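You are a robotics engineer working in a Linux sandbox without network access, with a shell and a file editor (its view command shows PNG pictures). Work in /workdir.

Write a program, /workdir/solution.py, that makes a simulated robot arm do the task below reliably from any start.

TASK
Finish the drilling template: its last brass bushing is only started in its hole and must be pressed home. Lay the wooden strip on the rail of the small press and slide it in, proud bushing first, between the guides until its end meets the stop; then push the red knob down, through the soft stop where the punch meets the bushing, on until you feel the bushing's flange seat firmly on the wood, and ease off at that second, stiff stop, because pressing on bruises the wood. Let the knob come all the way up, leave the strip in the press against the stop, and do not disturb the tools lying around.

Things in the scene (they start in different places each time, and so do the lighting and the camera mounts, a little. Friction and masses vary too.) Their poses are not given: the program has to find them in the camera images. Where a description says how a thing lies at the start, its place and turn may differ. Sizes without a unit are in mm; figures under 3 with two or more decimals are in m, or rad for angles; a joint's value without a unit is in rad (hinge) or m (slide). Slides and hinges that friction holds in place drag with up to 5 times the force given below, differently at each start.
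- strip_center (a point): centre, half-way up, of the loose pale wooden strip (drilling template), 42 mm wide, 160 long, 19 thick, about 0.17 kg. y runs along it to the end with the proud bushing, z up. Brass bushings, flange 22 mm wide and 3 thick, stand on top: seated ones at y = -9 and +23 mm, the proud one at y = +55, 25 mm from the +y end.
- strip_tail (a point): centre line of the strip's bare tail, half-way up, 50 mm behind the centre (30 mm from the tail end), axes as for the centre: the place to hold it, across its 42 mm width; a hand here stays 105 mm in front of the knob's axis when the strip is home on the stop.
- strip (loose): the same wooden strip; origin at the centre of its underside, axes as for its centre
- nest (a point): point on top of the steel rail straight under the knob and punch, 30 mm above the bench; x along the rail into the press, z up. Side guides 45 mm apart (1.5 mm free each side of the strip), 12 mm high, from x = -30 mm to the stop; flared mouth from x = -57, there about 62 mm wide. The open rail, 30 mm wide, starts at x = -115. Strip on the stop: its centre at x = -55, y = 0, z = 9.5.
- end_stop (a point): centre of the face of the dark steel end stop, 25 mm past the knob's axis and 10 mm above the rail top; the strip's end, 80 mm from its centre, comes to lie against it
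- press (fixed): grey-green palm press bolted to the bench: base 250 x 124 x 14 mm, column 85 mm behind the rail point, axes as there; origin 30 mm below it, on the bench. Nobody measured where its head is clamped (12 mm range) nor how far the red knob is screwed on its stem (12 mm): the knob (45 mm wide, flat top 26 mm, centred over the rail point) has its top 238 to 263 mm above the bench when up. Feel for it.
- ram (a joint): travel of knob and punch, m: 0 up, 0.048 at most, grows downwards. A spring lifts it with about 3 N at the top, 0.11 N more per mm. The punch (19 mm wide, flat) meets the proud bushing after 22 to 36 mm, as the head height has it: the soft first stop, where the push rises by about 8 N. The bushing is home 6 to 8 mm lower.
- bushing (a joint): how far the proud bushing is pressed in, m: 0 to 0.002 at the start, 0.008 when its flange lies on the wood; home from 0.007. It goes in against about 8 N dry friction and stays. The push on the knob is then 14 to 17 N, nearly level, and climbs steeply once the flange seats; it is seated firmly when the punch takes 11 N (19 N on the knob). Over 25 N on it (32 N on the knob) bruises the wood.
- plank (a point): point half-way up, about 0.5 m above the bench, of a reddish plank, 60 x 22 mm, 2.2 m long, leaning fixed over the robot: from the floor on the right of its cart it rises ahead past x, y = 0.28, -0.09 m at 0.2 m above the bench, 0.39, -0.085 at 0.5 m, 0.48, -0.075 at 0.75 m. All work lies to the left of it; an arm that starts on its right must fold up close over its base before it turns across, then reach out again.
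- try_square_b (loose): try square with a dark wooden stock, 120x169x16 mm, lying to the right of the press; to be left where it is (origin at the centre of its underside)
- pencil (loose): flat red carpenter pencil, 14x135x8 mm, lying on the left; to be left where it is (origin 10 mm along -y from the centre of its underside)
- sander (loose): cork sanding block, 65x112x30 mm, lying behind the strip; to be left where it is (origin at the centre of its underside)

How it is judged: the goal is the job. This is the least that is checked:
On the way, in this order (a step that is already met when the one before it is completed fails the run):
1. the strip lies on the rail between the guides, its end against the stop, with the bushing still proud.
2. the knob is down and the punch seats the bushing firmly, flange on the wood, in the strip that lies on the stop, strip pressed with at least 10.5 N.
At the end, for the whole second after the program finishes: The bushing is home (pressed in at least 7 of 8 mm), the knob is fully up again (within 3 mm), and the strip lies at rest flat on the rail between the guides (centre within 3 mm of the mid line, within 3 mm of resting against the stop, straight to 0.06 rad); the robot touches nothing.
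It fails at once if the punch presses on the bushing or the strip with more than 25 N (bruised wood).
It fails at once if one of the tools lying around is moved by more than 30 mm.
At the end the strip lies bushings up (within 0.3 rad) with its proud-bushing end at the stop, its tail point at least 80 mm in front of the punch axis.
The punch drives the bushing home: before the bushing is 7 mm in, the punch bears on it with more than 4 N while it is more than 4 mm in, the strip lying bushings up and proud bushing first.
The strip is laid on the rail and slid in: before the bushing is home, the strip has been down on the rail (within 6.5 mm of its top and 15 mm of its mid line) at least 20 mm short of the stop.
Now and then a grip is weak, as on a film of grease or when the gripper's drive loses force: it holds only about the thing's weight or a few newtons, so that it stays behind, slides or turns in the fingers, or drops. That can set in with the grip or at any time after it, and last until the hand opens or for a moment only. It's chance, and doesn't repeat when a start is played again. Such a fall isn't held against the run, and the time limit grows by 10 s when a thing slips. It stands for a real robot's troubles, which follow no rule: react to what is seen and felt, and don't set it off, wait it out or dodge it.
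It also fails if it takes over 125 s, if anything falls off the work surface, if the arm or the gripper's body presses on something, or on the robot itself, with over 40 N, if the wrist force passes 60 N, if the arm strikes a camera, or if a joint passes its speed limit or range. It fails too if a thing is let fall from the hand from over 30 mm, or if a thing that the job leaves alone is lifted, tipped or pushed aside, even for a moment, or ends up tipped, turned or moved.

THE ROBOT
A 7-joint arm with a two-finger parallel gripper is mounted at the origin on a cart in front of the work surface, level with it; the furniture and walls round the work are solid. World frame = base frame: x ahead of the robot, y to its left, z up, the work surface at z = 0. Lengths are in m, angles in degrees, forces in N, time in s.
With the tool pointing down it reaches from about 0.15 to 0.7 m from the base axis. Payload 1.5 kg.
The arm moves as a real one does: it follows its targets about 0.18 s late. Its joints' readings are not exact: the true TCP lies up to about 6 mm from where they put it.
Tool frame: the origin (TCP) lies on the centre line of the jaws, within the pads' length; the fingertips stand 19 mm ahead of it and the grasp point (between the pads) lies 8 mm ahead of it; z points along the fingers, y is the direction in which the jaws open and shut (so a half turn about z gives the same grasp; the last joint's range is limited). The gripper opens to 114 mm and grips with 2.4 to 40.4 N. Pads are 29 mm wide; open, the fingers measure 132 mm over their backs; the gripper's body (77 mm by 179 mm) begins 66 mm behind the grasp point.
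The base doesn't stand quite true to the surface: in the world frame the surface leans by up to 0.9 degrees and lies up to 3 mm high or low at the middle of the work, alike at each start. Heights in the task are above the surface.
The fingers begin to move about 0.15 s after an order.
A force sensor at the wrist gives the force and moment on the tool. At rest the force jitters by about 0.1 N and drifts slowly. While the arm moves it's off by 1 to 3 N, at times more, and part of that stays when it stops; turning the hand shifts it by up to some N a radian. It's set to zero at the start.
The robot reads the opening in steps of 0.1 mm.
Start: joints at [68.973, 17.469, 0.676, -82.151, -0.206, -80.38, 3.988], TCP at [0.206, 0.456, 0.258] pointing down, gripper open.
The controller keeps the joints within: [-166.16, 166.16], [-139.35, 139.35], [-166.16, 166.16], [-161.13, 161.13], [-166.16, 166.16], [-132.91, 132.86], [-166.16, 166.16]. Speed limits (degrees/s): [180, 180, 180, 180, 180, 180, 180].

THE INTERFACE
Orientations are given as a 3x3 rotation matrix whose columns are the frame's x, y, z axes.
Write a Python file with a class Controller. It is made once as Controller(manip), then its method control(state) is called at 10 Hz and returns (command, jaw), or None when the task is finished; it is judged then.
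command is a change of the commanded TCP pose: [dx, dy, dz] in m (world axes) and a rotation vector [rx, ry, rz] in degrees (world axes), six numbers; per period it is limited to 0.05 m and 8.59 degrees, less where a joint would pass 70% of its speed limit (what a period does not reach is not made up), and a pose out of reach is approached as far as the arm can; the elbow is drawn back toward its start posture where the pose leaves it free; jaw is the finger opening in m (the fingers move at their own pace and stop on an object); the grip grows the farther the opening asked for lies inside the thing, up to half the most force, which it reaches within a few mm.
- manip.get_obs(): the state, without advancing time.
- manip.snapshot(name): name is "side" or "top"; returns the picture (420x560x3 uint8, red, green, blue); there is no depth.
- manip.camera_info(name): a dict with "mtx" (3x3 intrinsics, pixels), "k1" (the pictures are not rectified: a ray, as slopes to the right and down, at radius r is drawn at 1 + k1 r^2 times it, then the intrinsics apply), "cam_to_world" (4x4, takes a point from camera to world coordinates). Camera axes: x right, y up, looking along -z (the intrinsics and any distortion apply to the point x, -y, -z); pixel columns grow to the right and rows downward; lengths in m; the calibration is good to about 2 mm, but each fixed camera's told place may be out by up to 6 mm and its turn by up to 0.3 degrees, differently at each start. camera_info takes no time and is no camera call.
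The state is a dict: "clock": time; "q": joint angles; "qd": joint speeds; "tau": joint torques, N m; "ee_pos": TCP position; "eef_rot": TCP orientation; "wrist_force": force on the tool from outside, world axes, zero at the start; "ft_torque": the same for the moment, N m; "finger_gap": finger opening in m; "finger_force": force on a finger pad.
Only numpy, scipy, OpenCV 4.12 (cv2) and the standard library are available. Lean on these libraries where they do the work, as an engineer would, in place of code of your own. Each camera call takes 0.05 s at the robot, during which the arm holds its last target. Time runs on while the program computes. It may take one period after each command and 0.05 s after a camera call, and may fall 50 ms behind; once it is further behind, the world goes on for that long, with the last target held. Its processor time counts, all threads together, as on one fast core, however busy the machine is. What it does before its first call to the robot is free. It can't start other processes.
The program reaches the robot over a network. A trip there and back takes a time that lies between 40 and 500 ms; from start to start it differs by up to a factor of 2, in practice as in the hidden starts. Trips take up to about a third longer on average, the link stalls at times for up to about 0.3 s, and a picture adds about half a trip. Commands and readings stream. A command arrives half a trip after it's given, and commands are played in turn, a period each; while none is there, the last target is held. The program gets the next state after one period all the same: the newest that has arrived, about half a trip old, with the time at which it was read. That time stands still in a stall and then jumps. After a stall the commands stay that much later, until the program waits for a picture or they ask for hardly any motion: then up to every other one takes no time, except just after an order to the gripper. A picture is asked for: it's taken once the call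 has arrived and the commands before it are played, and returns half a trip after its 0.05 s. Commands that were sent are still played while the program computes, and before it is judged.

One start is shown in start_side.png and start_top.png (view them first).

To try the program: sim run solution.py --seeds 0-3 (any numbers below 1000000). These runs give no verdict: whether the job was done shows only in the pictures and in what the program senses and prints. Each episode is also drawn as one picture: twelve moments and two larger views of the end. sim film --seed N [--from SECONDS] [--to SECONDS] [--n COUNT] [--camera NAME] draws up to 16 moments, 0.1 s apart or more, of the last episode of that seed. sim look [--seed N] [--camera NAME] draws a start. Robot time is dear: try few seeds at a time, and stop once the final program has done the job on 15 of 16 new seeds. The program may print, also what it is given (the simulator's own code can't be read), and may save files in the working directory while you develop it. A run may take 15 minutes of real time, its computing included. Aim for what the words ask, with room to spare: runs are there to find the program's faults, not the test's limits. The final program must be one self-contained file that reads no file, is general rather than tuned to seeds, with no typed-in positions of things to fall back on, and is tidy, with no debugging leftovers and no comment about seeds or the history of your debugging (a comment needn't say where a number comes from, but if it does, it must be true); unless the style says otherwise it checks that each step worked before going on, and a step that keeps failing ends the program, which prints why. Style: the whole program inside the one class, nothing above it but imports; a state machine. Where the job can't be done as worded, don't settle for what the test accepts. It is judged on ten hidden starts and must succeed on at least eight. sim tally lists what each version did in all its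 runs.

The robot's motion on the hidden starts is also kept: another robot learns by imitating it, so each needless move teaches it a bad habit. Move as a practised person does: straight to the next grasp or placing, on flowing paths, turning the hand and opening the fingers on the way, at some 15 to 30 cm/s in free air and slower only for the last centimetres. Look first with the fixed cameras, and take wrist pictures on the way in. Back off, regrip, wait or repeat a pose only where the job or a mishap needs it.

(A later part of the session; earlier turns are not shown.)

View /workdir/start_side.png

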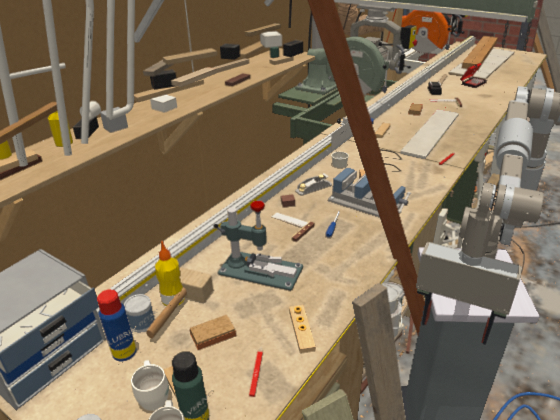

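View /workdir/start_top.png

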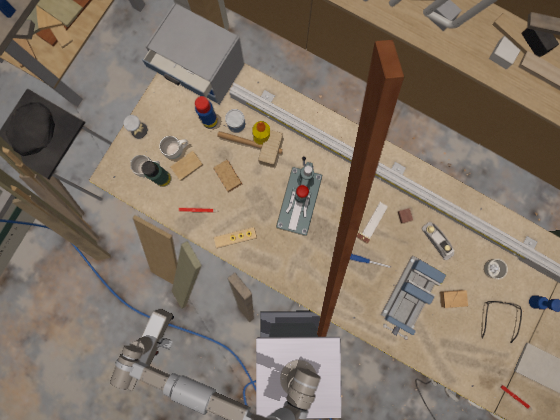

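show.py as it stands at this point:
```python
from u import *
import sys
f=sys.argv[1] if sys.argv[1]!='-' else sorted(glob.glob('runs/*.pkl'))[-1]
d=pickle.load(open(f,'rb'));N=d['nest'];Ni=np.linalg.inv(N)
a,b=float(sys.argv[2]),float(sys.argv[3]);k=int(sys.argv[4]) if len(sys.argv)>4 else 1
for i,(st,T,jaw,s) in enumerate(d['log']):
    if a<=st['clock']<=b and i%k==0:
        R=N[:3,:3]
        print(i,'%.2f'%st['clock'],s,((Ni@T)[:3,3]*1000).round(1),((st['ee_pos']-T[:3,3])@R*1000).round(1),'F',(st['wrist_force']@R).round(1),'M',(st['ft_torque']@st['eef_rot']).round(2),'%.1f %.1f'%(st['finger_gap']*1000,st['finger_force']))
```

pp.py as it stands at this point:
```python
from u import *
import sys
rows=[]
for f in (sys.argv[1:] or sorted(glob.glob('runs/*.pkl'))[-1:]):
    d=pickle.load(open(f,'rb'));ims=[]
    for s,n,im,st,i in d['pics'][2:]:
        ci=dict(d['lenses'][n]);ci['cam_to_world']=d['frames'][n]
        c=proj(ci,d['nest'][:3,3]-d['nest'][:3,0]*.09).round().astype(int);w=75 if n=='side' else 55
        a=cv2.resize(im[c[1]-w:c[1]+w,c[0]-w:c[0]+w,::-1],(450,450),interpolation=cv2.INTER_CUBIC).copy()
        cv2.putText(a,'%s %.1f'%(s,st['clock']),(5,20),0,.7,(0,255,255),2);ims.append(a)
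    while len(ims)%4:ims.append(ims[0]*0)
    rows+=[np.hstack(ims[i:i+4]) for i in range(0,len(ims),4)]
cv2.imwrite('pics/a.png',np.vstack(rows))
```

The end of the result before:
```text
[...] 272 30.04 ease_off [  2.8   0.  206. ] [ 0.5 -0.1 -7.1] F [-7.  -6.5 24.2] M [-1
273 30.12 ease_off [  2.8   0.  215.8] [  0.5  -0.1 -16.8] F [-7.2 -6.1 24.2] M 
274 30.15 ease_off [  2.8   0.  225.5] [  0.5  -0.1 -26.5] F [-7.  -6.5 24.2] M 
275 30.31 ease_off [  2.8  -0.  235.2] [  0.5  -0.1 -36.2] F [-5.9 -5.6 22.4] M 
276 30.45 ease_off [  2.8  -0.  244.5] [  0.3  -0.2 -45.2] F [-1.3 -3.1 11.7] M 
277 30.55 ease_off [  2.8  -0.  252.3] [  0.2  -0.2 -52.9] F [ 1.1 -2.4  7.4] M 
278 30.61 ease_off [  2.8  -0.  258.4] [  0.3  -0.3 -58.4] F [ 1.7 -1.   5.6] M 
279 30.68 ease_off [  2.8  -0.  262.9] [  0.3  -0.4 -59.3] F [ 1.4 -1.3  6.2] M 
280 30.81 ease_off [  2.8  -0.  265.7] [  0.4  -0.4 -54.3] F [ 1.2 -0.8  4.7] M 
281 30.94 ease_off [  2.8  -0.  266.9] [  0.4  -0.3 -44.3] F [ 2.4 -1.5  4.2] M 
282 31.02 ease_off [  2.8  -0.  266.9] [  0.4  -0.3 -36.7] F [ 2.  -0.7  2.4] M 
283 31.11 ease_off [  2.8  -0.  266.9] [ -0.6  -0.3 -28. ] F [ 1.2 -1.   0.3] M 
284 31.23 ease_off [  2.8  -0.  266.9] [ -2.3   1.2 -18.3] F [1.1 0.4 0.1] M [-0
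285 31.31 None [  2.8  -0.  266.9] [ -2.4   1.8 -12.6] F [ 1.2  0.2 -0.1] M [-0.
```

```bash
cd /workdir; python3 show.py - 7.9 12.2
```

```text
70 7.93 carry [-192.4    0.    28.5] [-0.3  7.3  8.3] F [1.  0.7 1.5] M [ 0.06  0.37 -0.07] 41.9 20.2
71 8.03 slide [-192.1   -0.4   26.3] [-1.8  4.9  7.6] F [ 0.9 -0.5  0.9] M [ 0.04  0.29 -0.06] 41.9 20.2
72 8.60 slide [-189.    -1.    22.7] [-2.7  1.2  6.4] F [ 1.3 -0.1  1.2] M [ 0.09  0.34 -0.06] 41.9 20.2
73 8.69 slide [-183.1   -1.    22.6] [-8.7  1.2  6.2] F [ 1.2 -0.1  1.3] M [ 0.09  0.39 -0.06] 41.9 20.2
74 8.74 slide [-177.1   -1.    22.6] [-14.7   1.2   6.2] F [ 1.5 -0.2  1.4] M [ 0.1   0.4  -0.05] 41.9 20.2
75 8.90 slide [-171.2   -1.    22.6] [-20.8   1.1   5.6] F [ 1.4 -0.4  1.1] M [ 0.07  0.38 -0.04] 41.9 20.2
76 8.98 slide [-165.2   -1.    22.6] [-27.    1.    4.3] F [ 0.8 -0.5  1.9] M [ 0.08  0.28 -0.04] 41.9 20.2
77 9.09 slide [-159.2   -1.    22.6] [-32.5   0.9   2. ] F [-0.5 -0.9  3.8] M [0.03 0.08 0.  ] 41.9 20.2
78 9.19 slide [-153.3   -1.    22.6] [-35.4  -0.6  -0.2] F [-0.  -1.   3.4] M [0.03 0.04 0.  ] 41.9 20.2
79 9.31 slide [-147.3   -1.    22.6] [-34.3  -1.4  -0.3] F [-0.  -1.1  4.1] M [0.02 0.04 0.  ] 41.9 20.2
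80 9.41 slide [-141.4   -1.    22.6] [-33.5  -0.8   0. ] F [-0.9 -1.   5.9] M [-0.03 -0.02  0.02] 41.9 20.2
81 9.45 slide [-135.4   -1.    22.6] [-36.8  -0.6   0.2] F [-0.6 -0.6  5.9] M [-0.03 -0.03  0.02] 41.9 20.2
82 9.61 slide [-129.5   -1.    22.6] [-33.3  -0.1   0.8] F [-0.3 -0.5  8.1] M [-0.04 -0.13  0.01] 41.9 20.2
83 9.70 slide [-123.5   -1.    22.6] [-33.9   0.2   1.1] F [-1.4 -0.7  8.2] M [-0.05 -0.19  0.01] 41.9 20.2
84 9.78 slide [-117.6   -1.    22.6] [-35.    0.5   1.5] F [-1.7 -0.8  9. ] M [-0.07 -0.28  0.01] 41.9 20.2
85 9.90 slide [-112.5   -1.    22.6] [-33.4   1.    1.9] F [-2.7 -0.8 10. ] M [-0.05 -0.37  0.02] 41.9 20.2
86 10.01 slide [-109.1   -1.    22.6] [-30.5   1.2   2.4] F [-2.9 -0.7 10.8] M [-0.08 -0.49  0.02] 41.9 20.2
87 10.07 slide [-111.1   -0.9   22.8] [-25.1   1.3   2.4] F [-2.5 -0.4 11.7] M [-0.09 -0.55  0.01] 41.9 20.2
88 10.20 slide [-116.5   -0.7   23.3] [-12.1   1.4   2.4] F [-3.  -0.8 12.9] M [-0.11 -0.69  0.03] 41.9 20.2
89 10.27 slide [-123.4   -0.3   23.9] [-1.3  1.2  1.9] F [-3.1 -1.1 13.4] M [-0.12 -0.76  0.02] 41.9 20.2
90 10.38 slide [-128.9   -0.    24.4] [10.2  1.1  1.8] F [-2.9 -0.9 14.3] M [-0.14 -0.89  0.03] 41.9 20.2
91 10.50 slide [-132.8    0.2   24.8] [18.6  0.9  1.6] F [-2.3 -0.6 15. ] M [-0.1  -0.93  0.01] 41.9 20.2
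92 10.60 slide [-135.3    0.3   25. ] [21.7  0.8  1.5] F [-2.2 -0.3 14.5] M [-0.08 -0.89  0.02] 41.9 20.2
93 10.68 slide [-136.2    0.4   25.1] [22.5  0.7  1.4] F [-1.1 -0.8 15.8] M [-0.12 -0.62  0.  ] 41.9 20.2
94 10.80 slide [-136.2    0.4   25.1] [22.2  0.7  1.4] F [ 1.4 -0.7 13.3] M [-0.04 -0.03  0.01] 41.9 20.2
95 10.91 slide [-136.2    0.4   25.1] [20.8 -0.4  1.3] F [ 3.8  0.3 10.4] M [0.08 0.25 0.01] 41.9 20.2
96 10.97 slide [-136.2    0.4   25.1] [18.4 -1.2  1.2] F [ 2.6 -0.3 10.4] M [-0.01  0.25 -0.07] 41.9 20.2
97 11.10 slide [-136.2    0.4   25.1] [12.7 -0.8  0.8] F [ 2.4 -1.2  9.6] M [-0.07  0.25  0.02] 41.9 20.2
98 11.20 slide [-136.2    0.4   25.1] [11.1 -0.8  0.7] F [ 2.1 -0.6  9.1] M [-0.04  0.29  0.01] 41.9 20.2
99 11.28 slide [-136.2    0.4   25.1] [10.5 -0.8  0.6] F [ 2.4 -0.8  9.1] M [-0.04  0.3   0.01] 41.9 20.2
100 11.40 search [-136.2    0.4   25.1] [10.3 -0.8  0.6] F [ 2.4 -0.8  9.4] M [-0.04  0.3  -0.01] 41.9 20.2
101 11.49 search [-136.2    0.4   25.1] [10.2 -0.8  0.6] F [ 2.4 -0.7  9.1] M [-0.02  0.31 -0.01] 41.9 20.2
102 11.60 search [-136.2    0.4   25.1] [10.2 -0.9  0.6] F [ 2.4 -0.7  8.7] M [-0.01  0.32 -0.02] 41.9 20.2
103 11.68 search [-136.2    0.3   28.5] [10.2 -0.8 -2.7] F [ 2.6 -0.3  8.7] M [-0.    0.33 -0.03] 41.9 20.2
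104 11.77 search [-136.3    0.3   35.3] [10.2 -0.7 -9.6] F [ 2.7 -0.5  8.3] M [-0.    0.34 -0.05] 41.9 20.2
105 11.90 search [-136.3    0.1   46. ] [  5.   -1.9 -22.5] F [ 0.9 -0.2 -1.4] M [ 0.01 -0.01  0.02] 46.4 0.0
106 11.98 search [-136.4   -0.1   60.5] [  3.   -1.2 -37.6] F [ 2.1 -0.9 -0.8] M [-0.06  0.12  0.02] 55.0 0.0
107 12.10 search [-136.8   -0.6   78.8] [  1.    0.4 -55.9] F [ 1.2 -1.  -0.6] M [-0.05  0.07  0.02] 64.7 0.0
108 12.19 search [-138.    -1.8  100.8] [  1.5   1.3 -76.1] F [ 1.5 -0.5 -0.4] M [0.01 0.09 0.01] 65.8 0.0
```

```bash
cd /workdir; python3 show.py - 4.9 8.0; python3 pp.py
```

View /workdir/pics/a.png

```text
40 4.94 reach [-203.4  199.9   -5. ] [-0.2  0.7 23.1] F [ 1.4 -1.   0.4] M [-0.01  0.07  0.03] 66.0 0.0
41 5.02 grasp [-203.4  199.9   -5. ] [-0.5  0.  16.9] F [ 1.5 -1.7 -0.3] M [-0.01  0.07  0.  ] 66.0 0.0
42 5.14 grasp [-203.4  199.9   -5. ] [-0.5 -0.1  8.9] F [ 0.6 -2.2 -1.3] M [0.01 0.07 0.01] 66.0 0.0
43 5.23 grasp [-203.4  199.9   -5. ] [-0.4 -0.   4.9] F [ 1.4 -1.7  0. ] M [0.   0.08 0.02] 66.0 0.0
44 5.34 grasp [-203.4  199.9   -5. ] [-0.3  0.   1.9] F [ 1.  -1.5  0.1] M [-0.01  0.08  0.02] 66.0 0.0
45 5.44 grasp [-203.4  199.9   -5. ] [-0.2 -0.1 -0.1] F [ 0.7 -1.7  0.3] M [-0.    0.08  0.01] 66.0 0.0
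46 5.52 grasp [-203.4  199.9   -5. ] [-0.2 -0.3 -1.3] F [ 1.  -2.   0.3] M [-0.01  0.09  0.02] 64.7 0.0
47 5.63 grasp [-203.4  199.9   -5. ] [-0.3 -0.7 -3.1] F [ 0.6 -1.6  0. ] M [0.   0.08 0.02] 53.7 0.0
48 5.74 carry [-203.4  199.8   -2.2] [-0.7 -1.  -6.8] F [ 1.  -1.9 -0.4] M [-0.01  0.1   0.06] 42.0 20.9
49 5.83 carry [-203.3  198.6    4.2] [ -0.6   0.4 -12.7] F [ 1.1 -1.6 -1.5] M [-0.01  0.07  0.03] 42.0 20.1
50 5.92 carry [-203.1  194.4   13.5] [ -0.5   5.2 -21.1] F [ 1.3 -1.4 -1.3] M [-0.01 -0.    0.02] 42.0 20.1
51 6.03 carry [-202.6  185.1   23.8] [ -0.4  16.2 -30.5] F [ 1.1 -0.4 -1.5] M [ 0.07 -0.09  0.01] 42.0 20.1
52 6.10 carry [-201.9  170.3   33.3] [ -1.4  30.5 -39.3] F [ 0.8 -1.2 -1.7] M [-0.02 -0.02  0.02] 42.0 20.1
53 6.25 carry [-200.9  152.3   40.4] [ -2.5  47.9 -43.6] F [ 0.8 -1.7 -2.1] M [-0.01 -0.03  0.02] 42.0 20.1
54 6.33 carry [-199.9  133.6   45.2] [ -3.6  65.8 -44.4] F [ 0.9 -1.7 -1.8] M [ 0.01 -0.05  0.01] 42.0 20.1
55 6.44 carry [-198.8  114.8   48.1] [ -4.7  81.4 -39.4] F [ 0.7 -1.1 -2.6] M [ 0.03 -0.06  0.01] 42.0 20.1
56 6.53 carry [-197.8   96.3   49.7] [ -6.1  94.1 -32.4] F [ 0.9 -2.  -1.7] M [ 0.04 -0.07  0.01] 42.0 20.1
57 6.64 carry [-196.9   78.7   50.2] [ -8.9 100.2 -22.5] F [ 0.7 -0.6 -1.6] M [-0.04 -0.16  0.01] 42.0 20.1
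58 6.74 carry [-196.    62.8   49.7] [ -7.9 100.7 -13.5] F [ 1.3 -1.4 -1.1] M [-0.01 -0.03  0.03] 42.0 20.1
59 6.83 carry [-195.2   48.6   48.6] [-7.1 98.9 -6.4] F [ 2.  -1.4 -0.9] M [-0.   -0.02  0.03] 42.0 20.1
60 6.92 carry [-194.5   36.1   46.8] [-6.6 94.7 -0.4] F [-0.1 -1.5 -0.5] M [-0.01 -0.02  0.02] 42.0 20.1
61 7.04 carry [-193.9   25.3   44.6] [-5.6 83.8  5.2] F [ 1.5 -1.5 -0.9] M [-0.02 -0.02  0.01] 42.0 20.1
62 7.14 carry [-193.4   16.3   42. ] [-4.4 74.6  9.2] F [ 0.6 -0.7  0.1] M [-0.02 -0.01  0.01] 42.0 20.1
63 7.22 carry [-193.     9.2   39. ] [-2.8 66.9 12.5] F [ 1.1 -0.5 -1.7] M [-0.03 -0.02  0.02] 42.0 20.1
64 7.34 carry [-192.7    4.1   35.7] [-2.1 52.6 15.2] F [ 2.8 -0.4 -1.4] M [-0.01 -0.02  0.01] 42.0 20.1
65 7.42 carry [-192.5    1.1   32.4] [-2.1 44.  17.4] F [ 0.3 -0.7 -1.6] M [-0.02 -0.02  0.02] 42.0 20.1
66 7.53 carry [-192.4    0.1   29.7] [-1.4 31.9 18.1] F [ 1.  -0.2 -1.9] M [-0.04 -0.02  0.01] 42.0 20.1
67 7.64 carry [-192.4    0.    28.5] [-0.8 20.9 16.9] F [ 1.2 -1.  -2. ] M [-0.02 -0.03  0.01] 42.0 20.1
68 7.75 carry [-192.4    0.    28.5] [-0.9 13.1 13.8] F [ 0.6 -0.9 -0.9] M [-0.03  0.07  0.01] 41.9 15.4
69 7.84 carry [-192.4    0.    28.5] [-0.4  9.4 11. ] F [ 1.3 -0.6  1.5] M [-0.09  0.28 -0.01] 41.9 20.2
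70 7.93 carry [-192.4    0.    28.5] [-0.3  7.3  8.3] F [1.  0.7 1.5] M [ 0.06  0.37 -0.07] 41.9 20.2
```

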